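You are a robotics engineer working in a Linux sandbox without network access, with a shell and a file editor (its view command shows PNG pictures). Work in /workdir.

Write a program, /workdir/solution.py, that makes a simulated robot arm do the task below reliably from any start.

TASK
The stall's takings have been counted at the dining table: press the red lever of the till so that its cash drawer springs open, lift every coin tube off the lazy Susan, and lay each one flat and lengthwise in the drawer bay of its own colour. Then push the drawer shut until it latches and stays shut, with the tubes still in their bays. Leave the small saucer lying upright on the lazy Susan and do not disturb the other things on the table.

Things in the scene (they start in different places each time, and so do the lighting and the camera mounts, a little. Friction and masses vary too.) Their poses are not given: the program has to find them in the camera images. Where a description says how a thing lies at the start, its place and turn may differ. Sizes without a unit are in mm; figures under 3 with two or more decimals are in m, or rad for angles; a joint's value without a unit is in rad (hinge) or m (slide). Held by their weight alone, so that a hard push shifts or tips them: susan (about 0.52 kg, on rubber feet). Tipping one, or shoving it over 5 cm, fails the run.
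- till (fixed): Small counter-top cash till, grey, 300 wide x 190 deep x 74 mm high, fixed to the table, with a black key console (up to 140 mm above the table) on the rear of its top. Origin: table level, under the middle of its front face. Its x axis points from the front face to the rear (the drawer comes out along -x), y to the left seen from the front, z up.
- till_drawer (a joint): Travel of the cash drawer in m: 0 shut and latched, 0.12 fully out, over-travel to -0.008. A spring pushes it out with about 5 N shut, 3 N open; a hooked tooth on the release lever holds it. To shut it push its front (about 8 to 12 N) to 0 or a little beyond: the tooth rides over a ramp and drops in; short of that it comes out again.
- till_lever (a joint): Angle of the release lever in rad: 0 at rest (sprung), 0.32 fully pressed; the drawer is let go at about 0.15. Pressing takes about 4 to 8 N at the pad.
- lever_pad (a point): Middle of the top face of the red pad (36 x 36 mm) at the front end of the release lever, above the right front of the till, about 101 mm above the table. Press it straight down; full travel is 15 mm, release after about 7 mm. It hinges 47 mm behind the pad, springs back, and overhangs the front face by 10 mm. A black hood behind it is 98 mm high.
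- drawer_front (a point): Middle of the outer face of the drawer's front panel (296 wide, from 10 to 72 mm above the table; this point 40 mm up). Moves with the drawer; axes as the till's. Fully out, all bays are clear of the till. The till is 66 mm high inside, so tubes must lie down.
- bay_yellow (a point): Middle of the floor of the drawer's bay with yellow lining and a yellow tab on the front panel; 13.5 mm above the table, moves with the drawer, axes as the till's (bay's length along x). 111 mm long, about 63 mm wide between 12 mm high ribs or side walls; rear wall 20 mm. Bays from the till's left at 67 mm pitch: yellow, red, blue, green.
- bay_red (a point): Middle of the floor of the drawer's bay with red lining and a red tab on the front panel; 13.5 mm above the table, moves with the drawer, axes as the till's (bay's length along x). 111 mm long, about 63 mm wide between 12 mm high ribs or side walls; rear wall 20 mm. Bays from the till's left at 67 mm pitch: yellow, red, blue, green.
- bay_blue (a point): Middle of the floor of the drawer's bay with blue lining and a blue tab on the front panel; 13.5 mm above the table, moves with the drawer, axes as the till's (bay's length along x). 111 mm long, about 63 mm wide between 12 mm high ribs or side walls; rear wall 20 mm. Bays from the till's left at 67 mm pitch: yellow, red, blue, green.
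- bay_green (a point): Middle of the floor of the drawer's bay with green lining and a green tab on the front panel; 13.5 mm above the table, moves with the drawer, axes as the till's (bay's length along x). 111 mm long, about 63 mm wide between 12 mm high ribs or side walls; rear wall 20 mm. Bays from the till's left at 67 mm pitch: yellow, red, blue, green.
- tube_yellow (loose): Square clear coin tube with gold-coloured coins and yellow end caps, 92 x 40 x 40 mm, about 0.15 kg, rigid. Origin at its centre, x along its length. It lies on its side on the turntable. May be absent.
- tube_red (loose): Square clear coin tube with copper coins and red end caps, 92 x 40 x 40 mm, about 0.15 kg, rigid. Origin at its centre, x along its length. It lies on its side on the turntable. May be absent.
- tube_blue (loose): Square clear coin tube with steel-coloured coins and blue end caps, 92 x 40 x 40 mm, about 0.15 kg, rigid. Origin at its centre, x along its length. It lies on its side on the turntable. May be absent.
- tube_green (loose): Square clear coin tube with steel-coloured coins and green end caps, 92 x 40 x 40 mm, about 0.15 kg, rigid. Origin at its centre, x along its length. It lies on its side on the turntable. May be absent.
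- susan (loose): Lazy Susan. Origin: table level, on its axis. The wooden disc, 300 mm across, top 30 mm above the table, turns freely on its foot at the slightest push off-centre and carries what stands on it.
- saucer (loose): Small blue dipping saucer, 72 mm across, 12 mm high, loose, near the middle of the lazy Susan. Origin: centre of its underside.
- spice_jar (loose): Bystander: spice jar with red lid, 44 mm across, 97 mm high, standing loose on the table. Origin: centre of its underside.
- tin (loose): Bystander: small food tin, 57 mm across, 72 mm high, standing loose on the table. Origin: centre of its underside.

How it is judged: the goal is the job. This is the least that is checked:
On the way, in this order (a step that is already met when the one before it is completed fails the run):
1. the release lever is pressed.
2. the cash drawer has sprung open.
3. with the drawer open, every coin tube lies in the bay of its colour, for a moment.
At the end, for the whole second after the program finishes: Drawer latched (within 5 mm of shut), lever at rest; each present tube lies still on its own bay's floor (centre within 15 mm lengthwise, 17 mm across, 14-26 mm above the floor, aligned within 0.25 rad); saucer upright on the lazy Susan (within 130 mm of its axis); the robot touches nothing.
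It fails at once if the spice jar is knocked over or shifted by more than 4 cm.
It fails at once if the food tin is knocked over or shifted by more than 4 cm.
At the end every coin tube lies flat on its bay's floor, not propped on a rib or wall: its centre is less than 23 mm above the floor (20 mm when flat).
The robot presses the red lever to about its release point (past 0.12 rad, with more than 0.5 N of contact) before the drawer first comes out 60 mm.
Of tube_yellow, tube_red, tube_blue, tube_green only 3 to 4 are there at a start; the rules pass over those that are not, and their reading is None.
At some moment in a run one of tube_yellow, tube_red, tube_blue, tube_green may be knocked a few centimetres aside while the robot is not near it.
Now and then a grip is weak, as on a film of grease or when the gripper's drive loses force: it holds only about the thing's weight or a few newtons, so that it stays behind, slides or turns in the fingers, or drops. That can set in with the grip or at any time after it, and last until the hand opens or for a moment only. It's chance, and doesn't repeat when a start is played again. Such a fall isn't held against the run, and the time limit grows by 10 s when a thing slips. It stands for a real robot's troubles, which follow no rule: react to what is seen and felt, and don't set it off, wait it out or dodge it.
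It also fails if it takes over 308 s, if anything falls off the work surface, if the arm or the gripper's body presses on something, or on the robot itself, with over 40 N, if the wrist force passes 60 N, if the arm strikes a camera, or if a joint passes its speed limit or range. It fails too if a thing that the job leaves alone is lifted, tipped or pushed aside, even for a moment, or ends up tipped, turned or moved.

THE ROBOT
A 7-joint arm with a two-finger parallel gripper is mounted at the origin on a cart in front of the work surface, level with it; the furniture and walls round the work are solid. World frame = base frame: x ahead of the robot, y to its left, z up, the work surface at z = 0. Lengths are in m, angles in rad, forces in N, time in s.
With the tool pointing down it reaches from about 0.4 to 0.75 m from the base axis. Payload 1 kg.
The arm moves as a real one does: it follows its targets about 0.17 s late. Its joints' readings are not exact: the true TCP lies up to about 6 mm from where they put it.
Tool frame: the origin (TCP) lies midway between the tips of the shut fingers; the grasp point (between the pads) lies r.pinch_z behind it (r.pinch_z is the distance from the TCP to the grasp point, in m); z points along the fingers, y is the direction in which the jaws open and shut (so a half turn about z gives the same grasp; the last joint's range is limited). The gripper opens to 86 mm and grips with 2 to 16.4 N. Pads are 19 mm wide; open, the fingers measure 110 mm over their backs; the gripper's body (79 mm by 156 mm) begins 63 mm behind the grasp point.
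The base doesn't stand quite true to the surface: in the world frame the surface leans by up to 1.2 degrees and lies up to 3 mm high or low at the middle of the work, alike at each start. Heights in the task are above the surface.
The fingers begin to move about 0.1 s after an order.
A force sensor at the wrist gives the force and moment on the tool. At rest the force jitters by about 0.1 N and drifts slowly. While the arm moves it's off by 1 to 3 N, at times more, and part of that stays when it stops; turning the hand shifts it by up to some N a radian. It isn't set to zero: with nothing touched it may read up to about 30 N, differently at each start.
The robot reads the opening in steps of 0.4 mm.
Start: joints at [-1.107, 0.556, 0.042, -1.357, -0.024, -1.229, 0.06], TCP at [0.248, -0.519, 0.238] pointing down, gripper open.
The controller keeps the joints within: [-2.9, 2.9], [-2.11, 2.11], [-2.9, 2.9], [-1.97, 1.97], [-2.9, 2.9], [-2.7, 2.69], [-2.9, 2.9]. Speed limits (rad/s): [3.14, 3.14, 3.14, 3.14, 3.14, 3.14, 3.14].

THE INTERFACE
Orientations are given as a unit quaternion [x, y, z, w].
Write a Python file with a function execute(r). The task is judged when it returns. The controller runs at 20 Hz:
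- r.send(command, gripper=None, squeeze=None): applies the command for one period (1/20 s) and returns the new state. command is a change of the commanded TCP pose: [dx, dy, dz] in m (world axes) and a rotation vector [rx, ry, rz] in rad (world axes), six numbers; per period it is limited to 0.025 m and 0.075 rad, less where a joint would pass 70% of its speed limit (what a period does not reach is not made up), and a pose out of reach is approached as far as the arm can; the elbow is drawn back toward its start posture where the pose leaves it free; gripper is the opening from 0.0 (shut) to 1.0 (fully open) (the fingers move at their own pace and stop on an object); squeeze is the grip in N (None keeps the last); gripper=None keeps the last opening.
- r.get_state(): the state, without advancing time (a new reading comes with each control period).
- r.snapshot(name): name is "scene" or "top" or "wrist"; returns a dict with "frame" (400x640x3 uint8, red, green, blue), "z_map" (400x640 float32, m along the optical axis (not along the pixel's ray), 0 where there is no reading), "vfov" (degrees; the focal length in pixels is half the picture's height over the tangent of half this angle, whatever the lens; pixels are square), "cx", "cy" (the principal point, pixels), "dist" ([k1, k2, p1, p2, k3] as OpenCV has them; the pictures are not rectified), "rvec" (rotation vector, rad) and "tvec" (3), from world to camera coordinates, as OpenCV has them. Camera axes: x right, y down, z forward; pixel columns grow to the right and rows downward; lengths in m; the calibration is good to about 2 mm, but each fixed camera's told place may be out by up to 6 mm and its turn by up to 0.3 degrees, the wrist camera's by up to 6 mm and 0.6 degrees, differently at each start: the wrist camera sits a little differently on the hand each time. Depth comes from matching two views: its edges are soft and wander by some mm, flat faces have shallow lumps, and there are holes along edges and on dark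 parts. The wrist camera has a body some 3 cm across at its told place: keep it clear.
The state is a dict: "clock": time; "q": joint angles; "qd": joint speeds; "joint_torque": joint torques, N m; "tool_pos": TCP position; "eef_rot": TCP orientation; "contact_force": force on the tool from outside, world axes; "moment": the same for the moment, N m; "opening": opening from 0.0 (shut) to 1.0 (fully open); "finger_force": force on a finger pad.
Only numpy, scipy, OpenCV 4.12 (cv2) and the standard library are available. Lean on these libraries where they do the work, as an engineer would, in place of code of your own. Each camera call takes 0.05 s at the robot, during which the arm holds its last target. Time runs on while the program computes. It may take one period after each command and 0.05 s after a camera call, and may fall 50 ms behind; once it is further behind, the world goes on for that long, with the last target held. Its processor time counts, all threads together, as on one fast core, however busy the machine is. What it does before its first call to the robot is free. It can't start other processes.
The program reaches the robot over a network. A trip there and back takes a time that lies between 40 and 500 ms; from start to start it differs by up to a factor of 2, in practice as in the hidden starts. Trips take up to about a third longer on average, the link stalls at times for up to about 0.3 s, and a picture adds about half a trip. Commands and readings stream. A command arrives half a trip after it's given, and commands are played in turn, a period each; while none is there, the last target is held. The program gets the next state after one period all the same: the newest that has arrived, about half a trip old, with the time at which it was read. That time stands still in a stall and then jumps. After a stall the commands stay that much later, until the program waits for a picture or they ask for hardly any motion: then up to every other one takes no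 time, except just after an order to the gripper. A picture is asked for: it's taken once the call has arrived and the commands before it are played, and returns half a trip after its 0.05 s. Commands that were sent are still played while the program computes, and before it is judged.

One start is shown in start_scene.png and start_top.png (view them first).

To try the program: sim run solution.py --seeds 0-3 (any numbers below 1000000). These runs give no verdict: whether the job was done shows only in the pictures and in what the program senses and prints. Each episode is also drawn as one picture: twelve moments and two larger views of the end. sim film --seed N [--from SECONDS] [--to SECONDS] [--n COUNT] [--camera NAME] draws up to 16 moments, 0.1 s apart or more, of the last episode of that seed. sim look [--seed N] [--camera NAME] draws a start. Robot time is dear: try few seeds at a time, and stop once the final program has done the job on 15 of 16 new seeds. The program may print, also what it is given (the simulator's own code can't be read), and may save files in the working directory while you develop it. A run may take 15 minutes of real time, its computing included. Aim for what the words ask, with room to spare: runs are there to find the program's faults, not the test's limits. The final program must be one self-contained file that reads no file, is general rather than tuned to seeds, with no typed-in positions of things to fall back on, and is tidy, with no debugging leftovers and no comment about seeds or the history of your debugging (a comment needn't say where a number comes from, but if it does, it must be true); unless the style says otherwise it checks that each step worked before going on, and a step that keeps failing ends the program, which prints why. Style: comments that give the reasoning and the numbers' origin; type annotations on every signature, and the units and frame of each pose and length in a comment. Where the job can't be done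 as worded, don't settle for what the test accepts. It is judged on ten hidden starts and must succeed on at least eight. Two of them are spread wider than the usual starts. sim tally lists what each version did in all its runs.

```bash
cd /workdir; ls -la; sim --help; nproc; python3 -c "import numpy,scipy,cv2;print(numpy.__version__,scipy.__version__,cv2.__version__)"
```

View /workdir/start_scene.png

View /workdir/start_top.png

```text
total 664
drwxr-xr-x  3 agent agent   4096 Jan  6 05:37 .
drwxr-xr-x 23 root  root    4096 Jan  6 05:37 ..
drwxr-xr-x  2 agent agent   4096 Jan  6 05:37 pics
-rw-r--r--  1 agent agent 343769 Jan  1  1970 start_scene.png
-rw-r--r--  1 agent agent 320492 Jan  1  1970 start_top.png
usage: sim [-h] {run,look,film,tally} ...

positional arguments:
  {run,look,film,tally}

options:
  -h, --help            show this help message and exit
4
2.3.5 1.16.1 4.12.0
```

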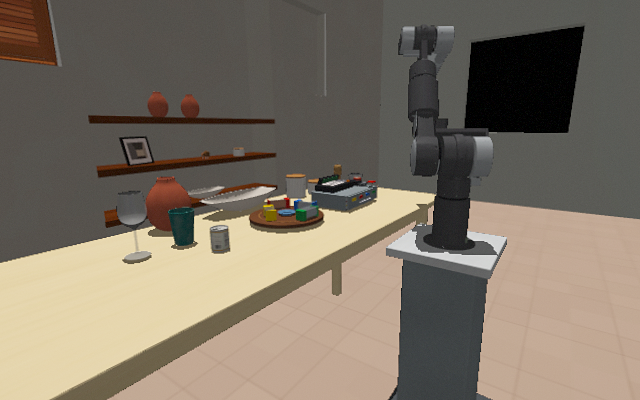

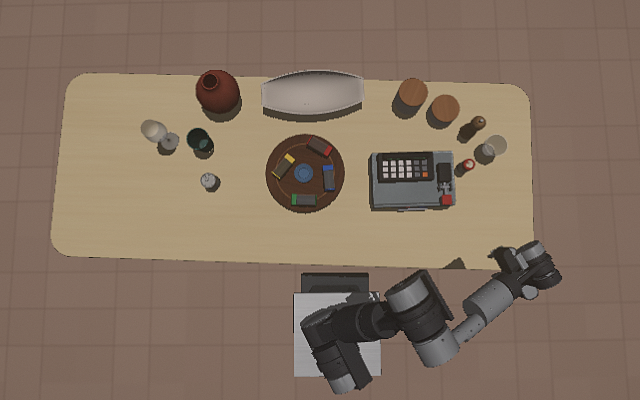

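```bash
cd /workdir; sim run --help; sim look --help; sim film --help; sim tally; for s in 1 2 3 4 5 6; do sim look --seed $s --camera top; done; ls pics
```

```text
usage: sim run [-h] [--seeds SEEDS] [--film] program

positional arguments:
  program

options:
  -h, --help     show this help message and exit
  --seeds SEEDS
  --film
usage: sim look [-h] [--seed SEED] [--camera CAMERA]

options:
  -h, --help       show this help message and exit
  --seed SEED
  --camera CAMERA
usage: sim film [-h] [--seed SEED] [--from START] [--to STOP] [--n N]
                [--camera CAMERA]

options:
  -h, --help       show this help message and exit
  --seed SEED
  --from START
  --to STOP
  --n N
  --camera CAMERA
no runs yet
picture: /workdir/pics/look_1.png
picture: /workdir/pics/look_2.png
picture: /workdir/pics/look_3.png
picture: /workdir/pics/look_4.png
picture: /workdir/pics/look_5.png
picture: /workdir/pics/look_6.png
look_1.png
look_2.png
look_3.png
look_4.png
look_5.png
look_6.png
```

```bash
cd /workdir; for s in 7 8 9 10 11 12; do sim look --seed $s --camera top; done; python3 -c "
import cv2,numpy as np
ims=[cv2.imread(f'pics/look_{i}.png') for i in range(1,13)]
print(ims[0].shape)
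ims=[i[40:340,100:580] for i in ims]
cv2.imwrite('m.png',np.vstack([np.hstack(ims[i:i+3]) for i in range(0,12,3)]))"
```

View /workdir/m.png

```text
picture: /workdir/pics/look_7.png
picture: /workdir/pics/look_8.png
picture: /workdir/pics/look_9.png
picture: /workdir/pics/look_10.png
picture: /workdir/pics/look_11.png
picture: /workdir/pics/look_12.png
(400, 640, 3)
```

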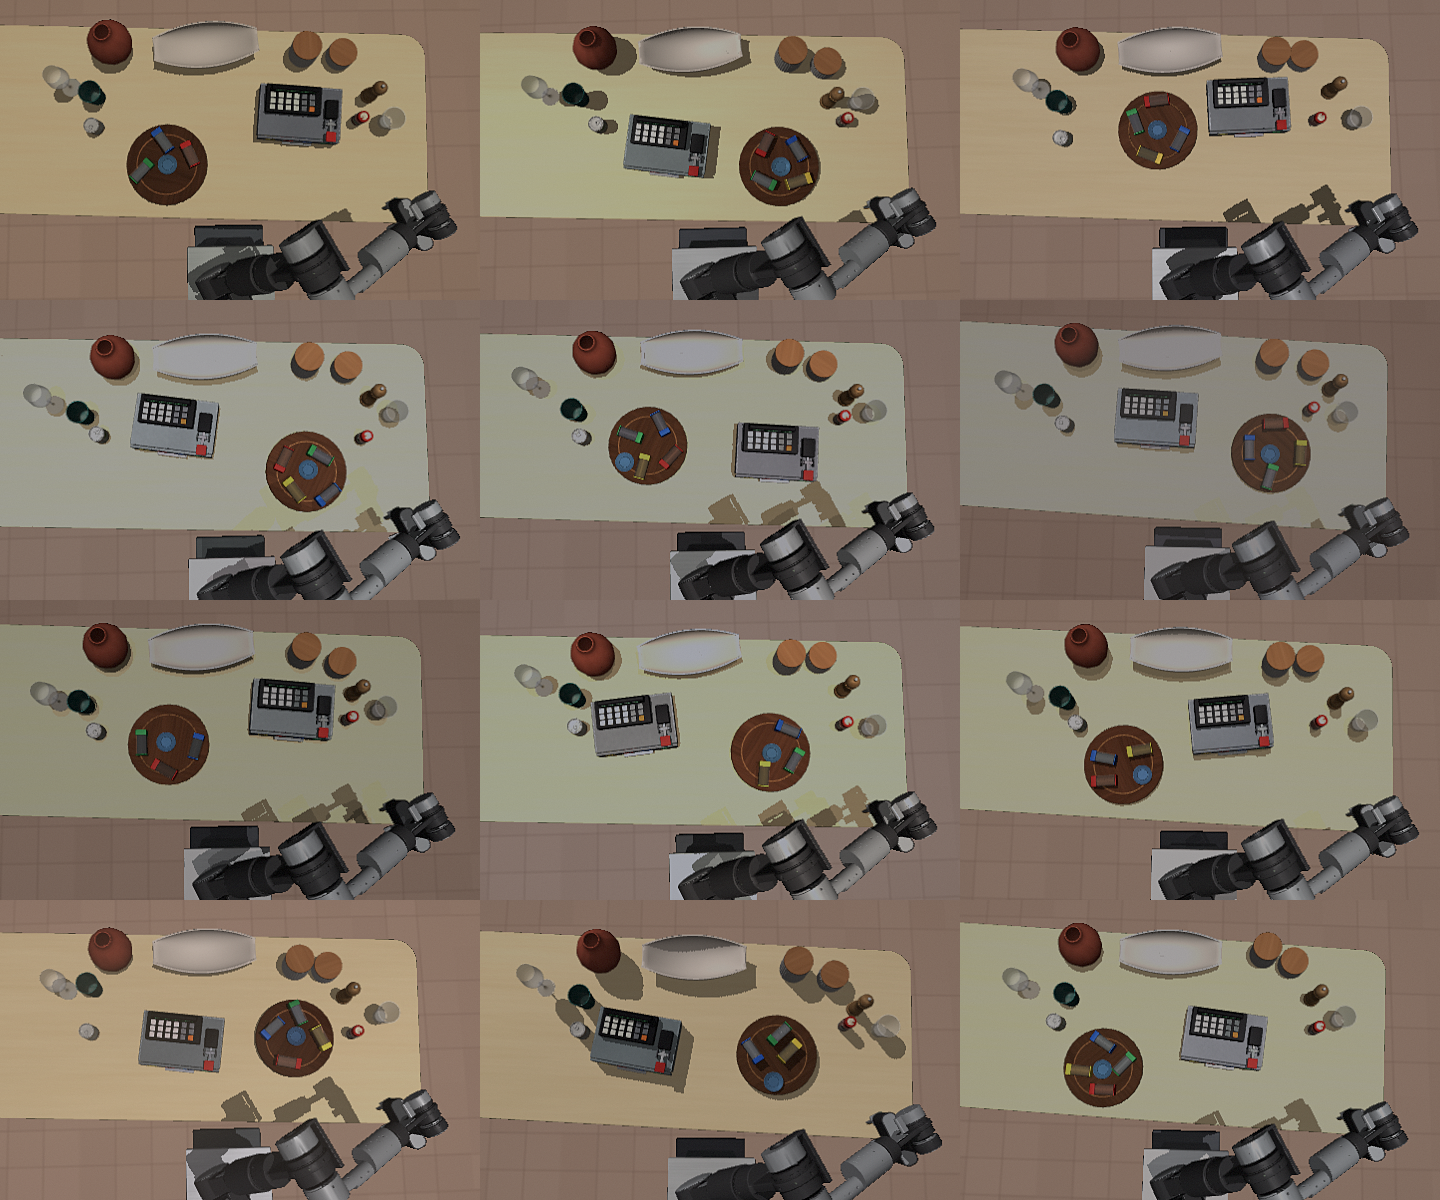

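```bash
cd /workdir; mkdir -p d; cat > ex1.py <<'E'
import numpy as np, pickle, time
from scipy.spatial.transform import Rotation as R
def execute(r):
    log=[];snaps=[]
    s=r.get_state(); print(s, r.pinch_z, [a for a in dir(r) if not a.startswith('_')])
    def snap(n):
        d=r.snapshot(n); d=dict(d); d['name']=n; d['state']=r.get_state(); snaps.append(d)
    for n in('top','scene','wrist'): snap(n)
    P=np.array(s['tool_pos']); Q=R.from_quat(s['eef_rot'])
    print(Q.as_matrix())
    Q0=Q
    def go(p,q,v=.012):
        nonlocal P,Q
        d=np.array(p)-P; w=(q*Q.inv()).as_rotvec()
        n=int(max(np.linalg.norm(d)/v,np.linalg.norm(w)/.04,2)*1.5)
        t=np.linspace(0,1,n+1); u=3*t*t-2*t**3
        for k in np.diff(u):
            st=r.send(list(d*k)+list(w*k)); P=P+d*k; log.append((P.copy(),st))
        Q=q
        for k in range(20):
            st=r.send([0]*6); log.append((P.copy(),st))
        print(np.round(P,4),np.round(st['tool_pos'],4),np.round((R.from_quat(st['eef_rot'])*Q.inv()).as_rotvec(),4),np.round(st['q'],2),np.round(st['contact_force'],2),st['clock'])
    yaw0=np.arctan2(Q.as_matrix()[1,0],Q.as_matrix()[0,0]); print(yaw0)
    def D(y): return R.from_euler('z',y)*R.from_euler('x',np.pi)
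    go([.3,-.45,.30],D(yaw0))
    y=yaw0+1.107
    go([.48,-.25,.28],D(y)); snap('wrist')
    go([.48,-.25,.2],D(y)); snap('wrist')
    go([.55,.12,.25],D(y)); snap('wrist')
    go([.55,.12,.15],D(y)); snap('wrist')
    go([.55,.12,.25],D(y+1.2)); snap('wrist')
    go([.55,.12,.25],D(y)); 
    go([.55,.12,.25],D(y-1.2)); snap('wrist')
    go([.38,0,.2],D(y)); snap('wrist');snap('scene');snap('top')
    go([.30,0,.1],D(y)); snap('scene')
    go([.45,0,.25],D(y));
    go([.75,0,.25],D(y)); snap('wrist')
    for k in range(30):
        st=r.send([0]*6,gripper=0); log.append((P.copy(),st))
    snap('wrist')
    pickle.dump((log,snaps),open('d/ex1.pkl','wb'))
E
sim run ex1.py --seeds 0
```

```text
seed 0: ran (37.11 s)
  peaks (forces smoothed over 0.04 s; joint_speed as a share of its limit): {'wrist_N': 1.62, 'joint_speed': 0.64}
  printed:
    {'clock': 0.0, 'q': array([-1.1073482 ,  0.55586161,  0.04363474, -1.36542781, -0.0215854 ,
           -1.22924578,  0.06033205]), 'qd': array([-7.14830314e-03, -1.48936762e-03, -4.80609384e-03, -2.66866582e-04,
           -1.15977960e-03,  1.41721467e-03,  3.76414276e-05]), 'joint_torque': array([ -0.33818848, -40.10538872,  -1.74817399,   8.98356712,
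            -0.64506774,  -0.10481452,   0.06326745]), 'tool_pos': array([ 0.248033  , -0.51480853,  0.23547452]), 'eef_rot': array([ 0.84639734, -0.53253351, -0.00303317, -0.00322593]), 'contact_force': array([  6.24950497,  12.06010296, -20.20376912]), 'moment': array([ 0.3653531 , -0.02528408,  0.09647698]), 'finger_force': 0.0, 'opening': 0.9988543371522095} 0.0115 ['Unreachable', 'get_state', 'pinch_z', 'send', 'snapshot']
    [[ 0.43279772 -0.90148946 -0.0016987 ]
     [-0.90145032 -0.43279531  0.00869138]
     [-0.00857037 -0.00223031 -0.99996079]]
    -1.1231847817806084
    [ 0.3  -0.45  0.3 ] [ 0.3009 -0.4536  0.303 ] [-0.009  -0.0013  0.0005] [-0.97  0.44  0.04 -1.35 -0.02 -1.34  0.2 ] [  6.29  12.47 -20.68] 2.1417
    [ 0.48 -0.25  0.28] [ 0.4805 -0.2538  0.283 ] [-0.0025 -0.0085 -0.0005] [-0.56  0.42  0.18 -1.44 -0.08 -1.28 -0.36] [  4.88  11.6  -20.39] 5.1917
    [ 0.48 -0.25  0.2 ] [ 0.4792 -0.2531  0.202 ] [-0.0011 -0.0059 -0.0006] [-0.5   0.51  0.09 -1.55 -0.05 -1.08 -0.38] [  4.74  11.92 -20.08] 6.9167
    [0.55 0.12 0.25] [0.5505 0.1163 0.253 ] [-0.0025 -0.0086 -0.0008] [ 0.19  0.5   0.1  -1.4  -0.05 -1.23  0.31] [  5.04  11.86 -20.15] 10.4417
    [0.55 0.12 0.15] [0.5502 0.1162 0.1529] [-0.0025 -0.008  -0.0007] [ 0.23  0.61  0.04 -1.53 -0.03 -0.99  0.3 ] [  5.29  11.99 -20.28] 12.2583
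    [0.55 0.12 0.25] [0.5507 0.1165 0.2554] [ 0.0077 -0.0096 -0.0004] [ 0.13  0.48  0.18 -1.42 -0.08 -1.23 -0.86] [  5.27  10.22 -20.53] 15.6917
    [0.55 0.12 0.25] [0.5504 0.1162 0.2528] [-0.0027 -0.0071 -0.0012] [ 0.29  0.54 -0.06 -1.36  0.03 -1.24  0.25] [  5.14  11.53 -20.26] 19.1333
    [0.55 0.12 0.25] [0.5507 0.1162 0.2523] [-0.0094  0.0005 -0.0009] [ 0.34  0.56 -0.13 -1.33  0.07 -1.26  1.42] [  6.26  12.5  -20.33] 22.3917
    [0.38 0.   0.2 ] [ 0.3806 -0.0037  0.2031] [-0.0024 -0.0089 -0.0002] [ 0.22  0.26 -0.2  -1.96  0.06 -0.92  0.01] [  5.11  11.8  -19.88] 26.0
    [0.3 0.  0.1] [ 0.3081 -0.0083  0.1253] [ 0.0134  0.0568 -0.0412] [ 0.7   1.22 -1.48 -1.97  1.23 -1.39 -1.15] [  4.94  12.03 -20.14] 28.3417
    [0.45 0.   0.25] [ 0.4595 -0.009   0.277 ] [ 0.0106  0.0537 -0.0408] [ 0.57  0.79 -1.1  -1.37  0.68 -1.44 -0.46] [  4.98  11.82 -20.04] 31.0167
    [0.75 0.   0.25] [ 0.7428 -0.0223  0.2892] [ 0.0286  0.021  -0.0872] [-0.12  1.29 -0.89  0.2   0.98 -1.99  0.17] [  5.13  11.65 -19.9 ] 33.8667
seed 0 drawn, picture: /workdir/pics/film_1_0.png
1 run
```

```bash
cd /workdir; python3 -c "
import pickle,cv2,numpy as np
from scipy.spatial.transform import Rotation as R
np.set_printoptions(precision=4,suppress=True)
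log,sn=pickle.load(open('d/ex1.pkl','rb'))
ims=[]
for d in sn:
    Rc=R.from_rotvec(np.ravel(d['rvec'])).as_matrix(); c=-Rc.T@np.ravel(d['tvec'])
    print(d['name'],d['vfov'],d['cx'],d['cy'],d['dist'],c, list(d.keys()) if not ims else '')
    if d['name']=='wrist':
        Q=R.from_quat(d['state']['eef_rot']).as_matrix(); print('   ',Q.T@(c-d['state']['tool_pos']),(Q.T@Rc.T).ravel())
    ims.append(d['frame'][...,::-1])
ims=ims[2:]
cv2.imwrite('m.png',np.vstack([np.hstack(ims[i:i+3]) for i in range(0,12,3)]))
print(len(ims))
"
```

View /workdir/m.png

View /workdir/pics/film_1_0.png

```text
top 50.4494993246903 327.44347835897617 188.01848332295742 [-0.0208  0.      0.      0.      0.    ] [0.3545 0.0265 1.5931] ['frame', 'z_map', 'vfov', 'cx', 'cy', 'dist', 'rvec', 'tvec', 'name', 'state']
scene 61.34265837892589 317.19845790862803 198.2292005016602 [0.0218 0.     0.     0.     0.    ] [-0.2714  1.091   0.3787] 
wrist 70.24073267922867 317.7259578407532 202.2028005167749 [0.018 0.    0.    0.    0.   ] [ 0.3014 -0.5768  0.3805] 
    [ 0.0777 -0.0217 -0.1456] [ 0.     -0.9566 -0.2913  1.     -0.      0.0002 -0.0002 -0.2913  0.9566]
wrist 70.24073267922867 317.7259578407532 202.2028005167749 [0.018 0.    0.    0.    0.   ] [ 0.5573 -0.2332  0.4292] 
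    [ 0.0777 -0.0215 -0.1456] [-0.0003 -0.9566 -0.2914  1.     -0.0004  0.0003 -0.0004 -0.2914  0.9566]
wrist 70.24073267922867 317.7259578407532 202.2028005167749 [0.018 0.    0.    0.    0.   ] [ 0.5562 -0.2326  0.3478] 
    [ 0.0777 -0.0215 -0.1457] [-0.0002 -0.9566 -0.2914  1.     -0.0003  0.0004 -0.0005 -0.2914  0.9566]
wrist 70.24073267922867 317.7259578407532 202.2028005167749 [0.018 0.    0.    0.    0.   ] [0.6273 0.1368 0.3993] 
    [ 0.0777 -0.0215 -0.1456] [-0.0003 -0.9566 -0.2914  1.     -0.0004  0.0003 -0.0004 -0.2914  0.9566]
wrist 70.24073267922867 317.7259578407532 202.2028005167749 [0.018 0.    0.    0.    0.   ] [0.6269 0.1367 0.2989] 
    [ 0.0778 -0.0215 -0.1458] [-0.0003 -0.9567 -0.2911  1.     -0.0004  0.0002 -0.0003 -0.2911  0.9567]
wrist 70.24073267922867 317.7259578407532 202.2028005167749 [0.018 0.    0.    0.    0.   ] [0.5588 0.1954 0.4004] 
    [ 0.0777 -0.0217 -0.1461] [-0.0002 -0.9567 -0.291   1.     -0.0005  0.0009 -0.001  -0.291   0.9567]
wrist 70.24073267922867 317.7259578407532 202.2028005167749 [0.018 0.    0.    0.    0.   ] [0.5975 0.0521 0.3992] 
    [ 0.0777 -0.0215 -0.1455] [-0.0002 -0.9566 -0.2913  1.     -0.0004  0.0005 -0.0006 -0.2913  0.9566]
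wrist 70.24073267922867 317.7259578407532 202.2028005167749 [0.018 0.    0.    0.    0.   ] [0.4573 0.0169 0.3493] 
    [ 0.0777 -0.0215 -0.1457] [-0.0002 -0.9566 -0.2913  1.     -0.0003  0.0004 -0.0004 -0.2913  0.9566]
scene 61.34265837892589 317.19845790862803 198.2292005016602 [0.0218 0.     0.     0.     0.    ] [-0.2714  1.091   0.3787] 
top 50.4494993246903 327.44347835897617 188.01848332295742 [-0.0208  0.      0.      0.      0.    ] [0.3545 0.0265 1.5931] 
scene 61.34265837892589 317.19845790862803 198.2292005016602 [0.0218 0.     0.     0.     0.    ] [-0.2714  1.091   0.3787] 
wrist 70.24073267922867 317.7259578407532 202.2028005167749 [0.018 0.    0.    0.    0.   ] [ 0.8253 -0.0126  0.4327] 
    [ 0.0776 -0.022  -0.1462] [ 0.0004 -0.9569 -0.2905  1.      0.0002  0.0006 -0.0005 -0.2905  0.9569]
wrist 70.24073267922867 317.7259578407532 202.2028005167749 [0.018 0.    0.    0.    0.   ] [ 0.8254 -0.0124  0.4319] 
    [ 0.0777 -0.0216 -0.1457] [-0.0001 -0.9566 -0.2913  1.     -0.0003  0.0003 -0.0004 -0.2913  0.9566]
13
```

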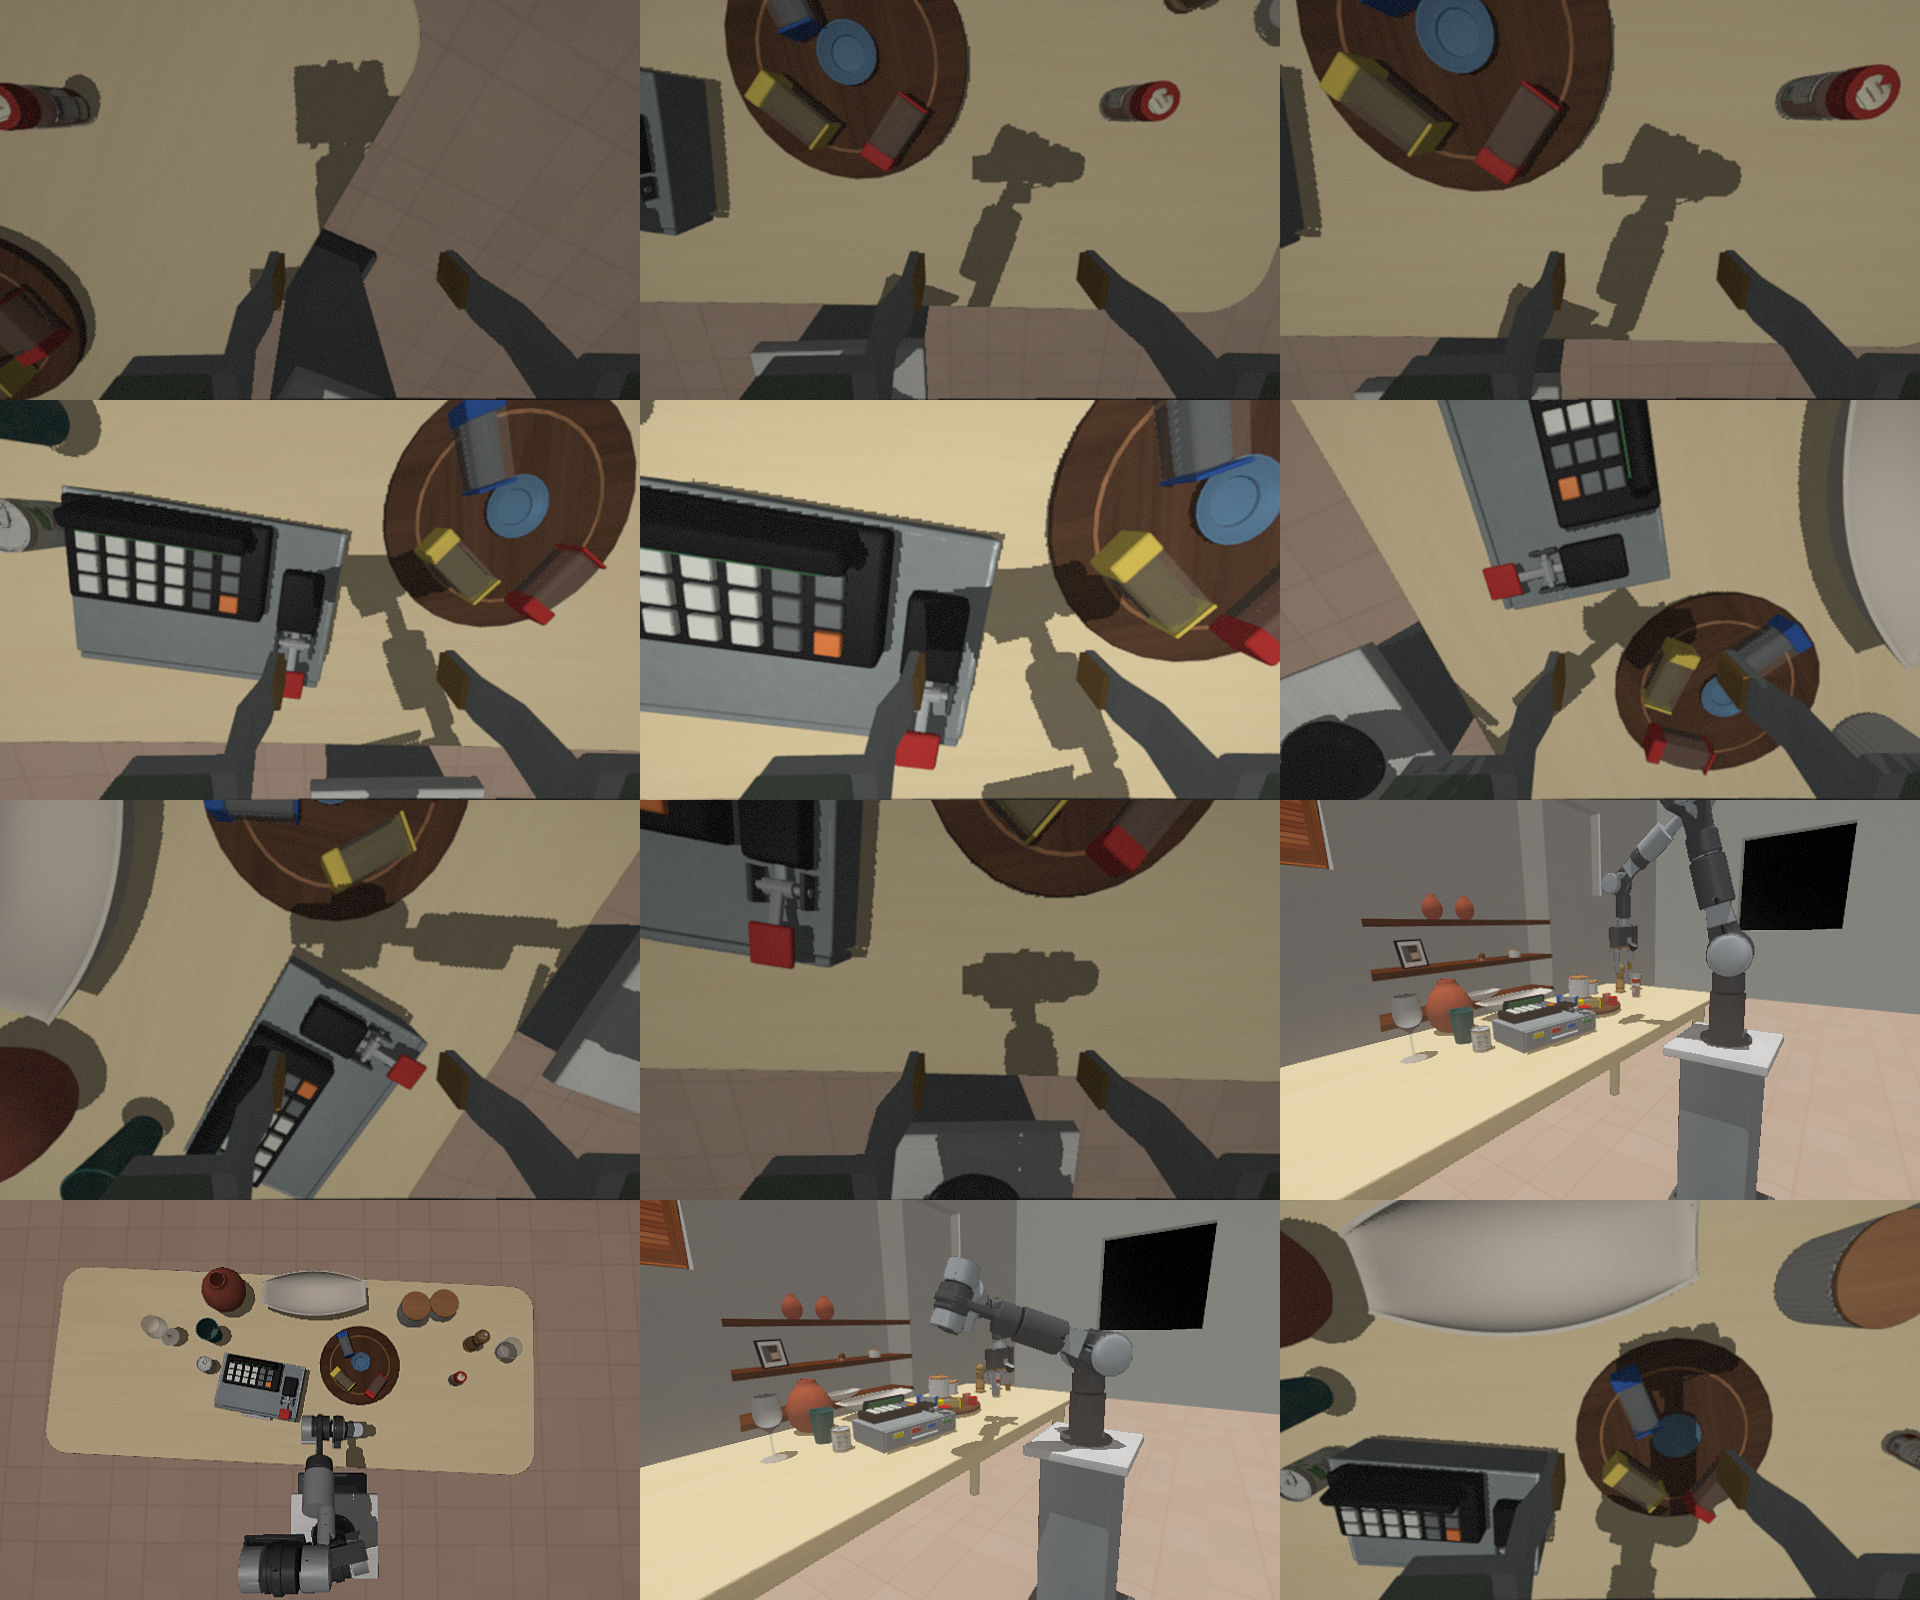

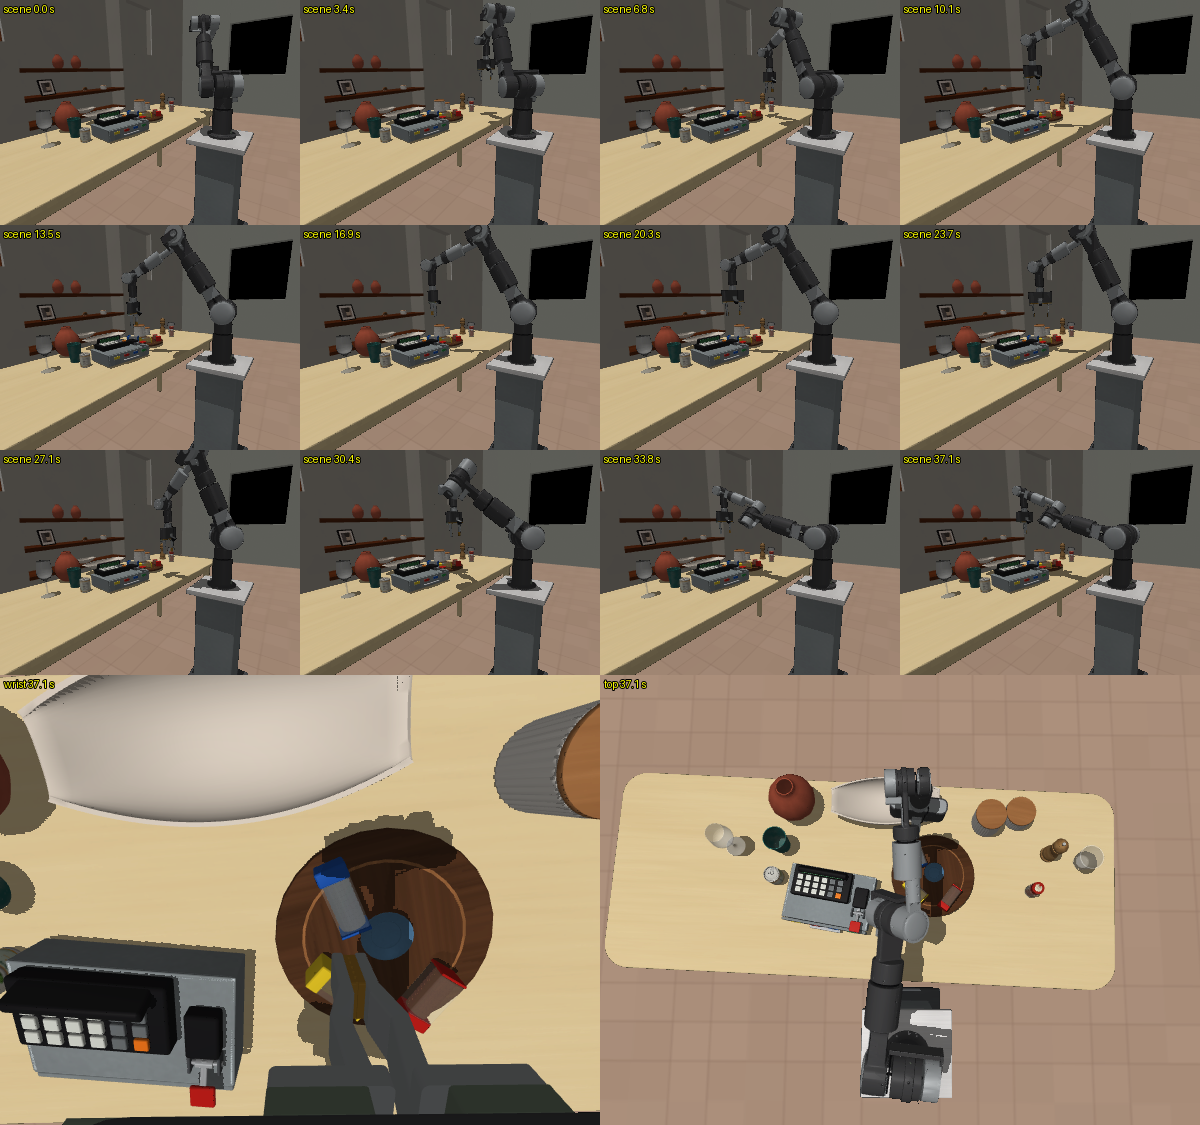

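```bash
cd /workdir; cat > fk.py <<'E'
import pickle,numpy as np
from scipy.spatial.transform import Rotation as R
from scipy.optimize import least_squares
np.set_printoptions(precision=4,suppress=True,linewidth=160)
log,sn=pickle.load(open('d/ex1.pkl','rb'))
q=np.array([s['q'] for _,s in log])[::3];p=np.array([s['tool_pos'] for _,s in log])[::3];Q=R.from_quat([s['eef_rot'] for _,s in log][::3])
import itertools
best=[]
for sg in itertools.product([1,-1],repeat=7):
  for o4 in (0,np.pi/2,-np.pi/2):
    M=R.identity(len(q))
    for i in range(7):
        M=M*R.from_rotvec(np.outer(sg[i]*q[:,i]+(o4 if i==3 else 0),[0,0,1] if i%2==0 else [0,1,0]))
    E=M.inv()*Q; best.append(((E*E.mean().inv()).magnitude().mean(),sg,o4,E.mean().as_rotvec()))
best.sort(key=lambda b:b[0]);print(best[:4])
_,sg,o4,_=best[0]
M=R.identity(len(q));A=[]
A.append(M.as_matrix())
for i in range(7):
    M=M*R.from_rotvec(np.outer(sg[i]*q[:,i]+(o4 if i==3 else 0),[0,0,1] if i%2==0 else [0,1,0]));A.append(M.as_matrix())
A=np.concatenate(A,2).reshape(-1,24)
x=np.linalg.lstsq(A,p.ravel(),rcond=1e-5)[0];print(x.reshape(8,3),np.abs(A@x-p.ravel()).max())
print(np.diff([s['clock'] for _,s in log])[:60])
for P,s in log[30:110:3]: print(s['clock'],P,s['tool_pos'],s['contact_force'],s['moment'])
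for P,s in log[-32:]: print(s['clock'],s['opening'],s['finger_force'])
E
python3 fk.py
cat > v.py <<'E'
import pickle,cv2,numpy as np
from scipy.spatial.transform import Rotation as R
log,sn=pickle.load(open('d/ex1.pkl','rb'))
def cloud(d):
    f=200/np.tan(np.radians(d['vfov'])/2);K=np.array([[f,0,d['cx']],[0,f,d['cy']],[0,0,1]])
    u,v=np.meshgrid(np.arange(640.),np.arange(400.))
    n=cv2.undistortPoints(np.dstack([u,v]).reshape(-1,1,2),K,np.array(d['dist'])).reshape(400,640,2)
    pc=np.dstack([n,np.ones((400,640))])*d['z_map'][...,None]
    Rc=R.from_rotvec(np.ravel(d['rvec'])).as_matrix()
    return (pc-np.ravel(d['tvec']))@Rc
ims=[]
for i in (0,4,5,7):
    P=cloud(sn[i]);z=cv2.applyColorMap(np.clip((P[...,2]+.02)/.16*255,0,255).astype('u1'),cv2.COLORMAP_TURBO);z[sn[i]['z_map']==0]=0
    ims.append(np.hstack([sn[i]['frame'][...,::-1],z]))
    m=(abs(P[...,2])<.02)&(sn[i]['z_map']>0);X=P[m]
    for k in range(5):
        c=np.linalg.lstsq(np.c_[X[:,:2]-[.55,0],np.ones(len(X))],X[:,2],rcond=None)[0];e=X[:,2]-np.c_[X[:,:2]-[.55,0],np.ones(len(X))]@c;X=X[abs(e)<2.5*e.std()]
    print(c,e.std())
cv2.imwrite('m.png',np.vstack(ims))
E
python3 v.py
```

View /workdir/m.png

```text
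[(np.float64(2.0223392479247566e-16), (1, 1, 1, -1, 1, -1, 1), 0, array([-0.    , -0.    ,  3.1416])), (np.float64(0.0432794888812816), (1, -1, 1, 1, 1, 1, 1), 0, array([0.0147, 0.0076, 3.1415])), (np.float64(0.48695102405741486), (1, -1, 1, 1, 1, -1, -1), 0, array([ 3.0316,  0.0068, -0.8047])), (np.float64(0.50765467308062), (1, 1, 1, -1, 1, 1, -1), 0, array([-3.0303,  0.    , -0.7921]))]
[[-0.     -0.      0.1411]
 [ 0.      0.0471  0.1411]
 [-0.      0.0471  0.2266]
 [-0.     -0.0363  0.2266]
 [ 0.     -0.0363  0.1759]
 [ 0.     -0.0229  0.1759]
 [ 0.     -0.023   0.1546]
 [-0.      0.      0.1546]] 1.4432899320127035e-15
[0.0583 0.0417 0.05   0.025  0.075  0.05   0.05   0.05   0.05   0.0416 0.0584 0.05   0.05   0.05   0.0416 0.0584 0.05   0.05   0.0416 0.0584 0.05   0.05
 0.0583 0.0417 0.05   0.05   0.05   0.05   0.0583 0.0417 0.05   0.05   0.05   0.05   0.05   0.05   0.05   0.05   0.05   0.05   0.05   0.0416 0.0584 0.05
 0.0583 0.0417 0.05   0.0416 0.0584 0.05   0.0416 0.0584 0.0416 0.0584 0.0416 0.0584 0.05   0.0583 0.0417 0.05  ]
2.0417 [ 0.3  -0.45  0.3 ] [ 0.3006 -0.4537  0.3029] [  6.4206  12.3249 -20.6836] [ 0.4021 -0.0216  0.1078]
2.1917 [ 0.3003 -0.4496  0.3   ] [ 0.301  -0.4536  0.303 ] [  6.1188  12.2938 -20.8526] [ 0.4047 -0.029   0.1122]
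2.3417 [ 0.3048 -0.4447  0.2995] [ 0.3014 -0.4535  0.3031] [  6.2437  12.4291 -20.7028] [ 0.398  -0.0141  0.1086]
2.4917 [ 0.3139 -0.4345  0.2985] [ 0.3026 -0.4525  0.3032] [  5.7638  11.9732 -21.1821] [ 0.3818 -0.016   0.1036]
2.6333 [ 0.3269 -0.4201  0.297 ] [ 0.3063 -0.449   0.3048] [  6.0132  11.781  -20.0681] [ 0.3732 -0.0089  0.1018]
2.8 [ 0.3428 -0.4024  0.2952] [ 0.317  -0.4357  0.302 ] [  6.6754  12.002  -21.3571] [ 0.361  -0.0091  0.1025]
2.9333 [ 0.3608 -0.3824  0.2932] [ 0.3291 -0.4222  0.3004] [  6.0151  12.5453 -20.1783] [ 0.3544 -0.0064  0.0898]
3.0833 [ 0.3801 -0.361   0.2911] [ 0.3453 -0.4043  0.2985] [  6.4413  13.2722 -19.6543] [ 0.3412 -0.0153  0.0806]
3.2417 [ 0.3999 -0.339   0.2889] [ 0.3642 -0.3833  0.2965] [  6.1039  11.5446 -19.9443] [ 0.3152 -0.025   0.0643]
3.3917 [ 0.4192 -0.3176  0.2868] [ 0.3835 -0.3619  0.2945] [  4.7243  11.6223 -19.9629] [ 0.3097 -0.0242  0.0592]
3.5417 [ 0.4372 -0.2976  0.2848] [ 0.403  -0.3401  0.2924] [  5.9819  11.6919 -21.8929] [ 0.2853 -0.0435  0.0423]
3.6917 [ 0.4531 -0.2799  0.283 ] [ 0.422  -0.3189  0.2905] [  5.1485  11.2746 -20.2581] [ 0.2731 -0.059   0.0342]
3.8333 [ 0.4661 -0.2655  0.2815] [ 0.4386 -0.3001  0.2904] [  6.0041  11.6215 -19.8432] [ 0.2616 -0.0809  0.0255]
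4.0 [ 0.4752 -0.2553  0.2805] [ 0.4543 -0.2801  0.2896] [  4.3047  12.5538 -20.0713] [ 0.275  -0.0878  0.0129]
4.1417 [ 0.4797 -0.2504  0.28  ] [ 0.4655 -0.2672  0.2854] [  5.2106  10.7427 -20.8882] [ 0.2521 -0.1123 -0.0049]
4.2917 [ 0.48 -0.25  0.28] [ 0.4752 -0.2587  0.2838] [  4.9489  12.003  -20.3855] [ 0.2532 -0.1168 -0.0082]
4.4417 [ 0.48 -0.25  0.28] [ 0.4808 -0.2535  0.2831] [  5.1355  11.6501 -20.4389] [ 0.23   -0.1122 -0.0068]
4.5917 [ 0.48 -0.25  0.28] [ 0.4811 -0.2537  0.2832] [  5.221   11.5893 -20.5341] [ 0.2265 -0.1148 -0.0097]
4.7333 [ 0.48 -0.25  0.28] [ 0.4807 -0.2539  0.283 ] [  5.0693  11.643  -20.2068] [ 0.2379 -0.1185 -0.0059]
4.8917 [ 0.48 -0.25  0.28] [ 0.4805 -0.2539  0.283 ] [  4.9757  11.6662 -20.4568] [ 0.2232 -0.1109 -0.0141]
5.0333 [ 0.48 -0.25  0.28] [ 0.4805 -0.2538  0.283 ] [  4.9178  11.6973 -20.4719] [ 0.2366 -0.1126 -0.0107]
5.1917 [ 0.48 -0.25  0.28] [ 0.4805 -0.2538  0.283 ] [  4.8847  11.5958 -20.3885] [ 0.2285 -0.1086 -0.0085]
5.5583 [ 0.48   -0.25    0.2627] [ 0.4805 -0.2537  0.283 ] [  5.0394  11.6347 -20.1981] [ 0.2295 -0.1103 -0.0114]
5.7083 [ 0.48   -0.25    0.2282] [ 0.4835 -0.2555  0.2794] [  6.1974  10.4902 -18.3704] [ 0.2025 -0.1776 -0.0084]
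5.8583 [ 0.48   -0.25    0.2022] [ 0.4829 -0.2549  0.2539] [  5.178   11.1436 -20.0293] [ 0.2363 -0.1174 -0.0068]
6.0 [ 0.48 -0.25  0.2 ] [ 0.4823 -0.2544  0.2246] [  6.0576  12.4173 -20.1569] [ 0.2369 -0.1207 -0.0165]
6.1417 [ 0.48 -0.25  0.2 ] [ 0.4814 -0.254   0.2081] [  4.7079  11.8528 -20.7321] [ 0.2345 -0.1112 -0.0203]
33.8083 0.9988543371522095 0.0
33.8667 0.9988543371522095 0.0
34.1333 0.9988543371522095 0.0
34.1667 0.9988543371522095 0.0
34.225 0.9988543371522095 0.0
34.2667 0.9988543371522095 0.0
34.325 0.9400981996726677 0.0
34.3833 0.8351765256020576 0.0
34.4333 0.7344517184942717 0.0
34.475 0.646317512274959 0.0
34.525 0.5413958382043488 0.0
34.5833 0.41968669628244093 0.0
34.625 0.33155249006312837 0.0
34.675 0.22243394902969368 0.0
34.725 0.11751227495908347 0.0
34.7833 0.033574935702595274 0.0
34.825 0.01259060088847323 0.0
34.875 0.004196866962824409 0.0
34.925 0.004196866962824409 0.0
34.975 0.004196866962824409 0.0
35.025 0.004196866962824409 0.0
35.075 0.004196866962824409 0.0
35.125 0.004196866962824409 0.0
35.175 0.004196866962824409 0.0
35.2333 0.004196866962824409 0.0
35.2667 0.004196866962824409 0.0
35.325 0.004196866962824409 0.0
35.3833 0.004196866962824409 0.0
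35.425 0.004196866962824409 0.0
35.475 0.004196866962824409 0.0
35.525 0.004196866962824409 0.0
35.5833 0.004196866962824409 0.0
[0.00546185 0.00219998 0.00349139] 0.003855653174984439
[0.01070846 0.00631223 0.00447272] 0.0006998939891511623
[0.01175281 0.01070511 0.00206395] 0.0007590386365167195
[0.00513252 0.00375055 0.00283227] 0.0007698107548270137
```

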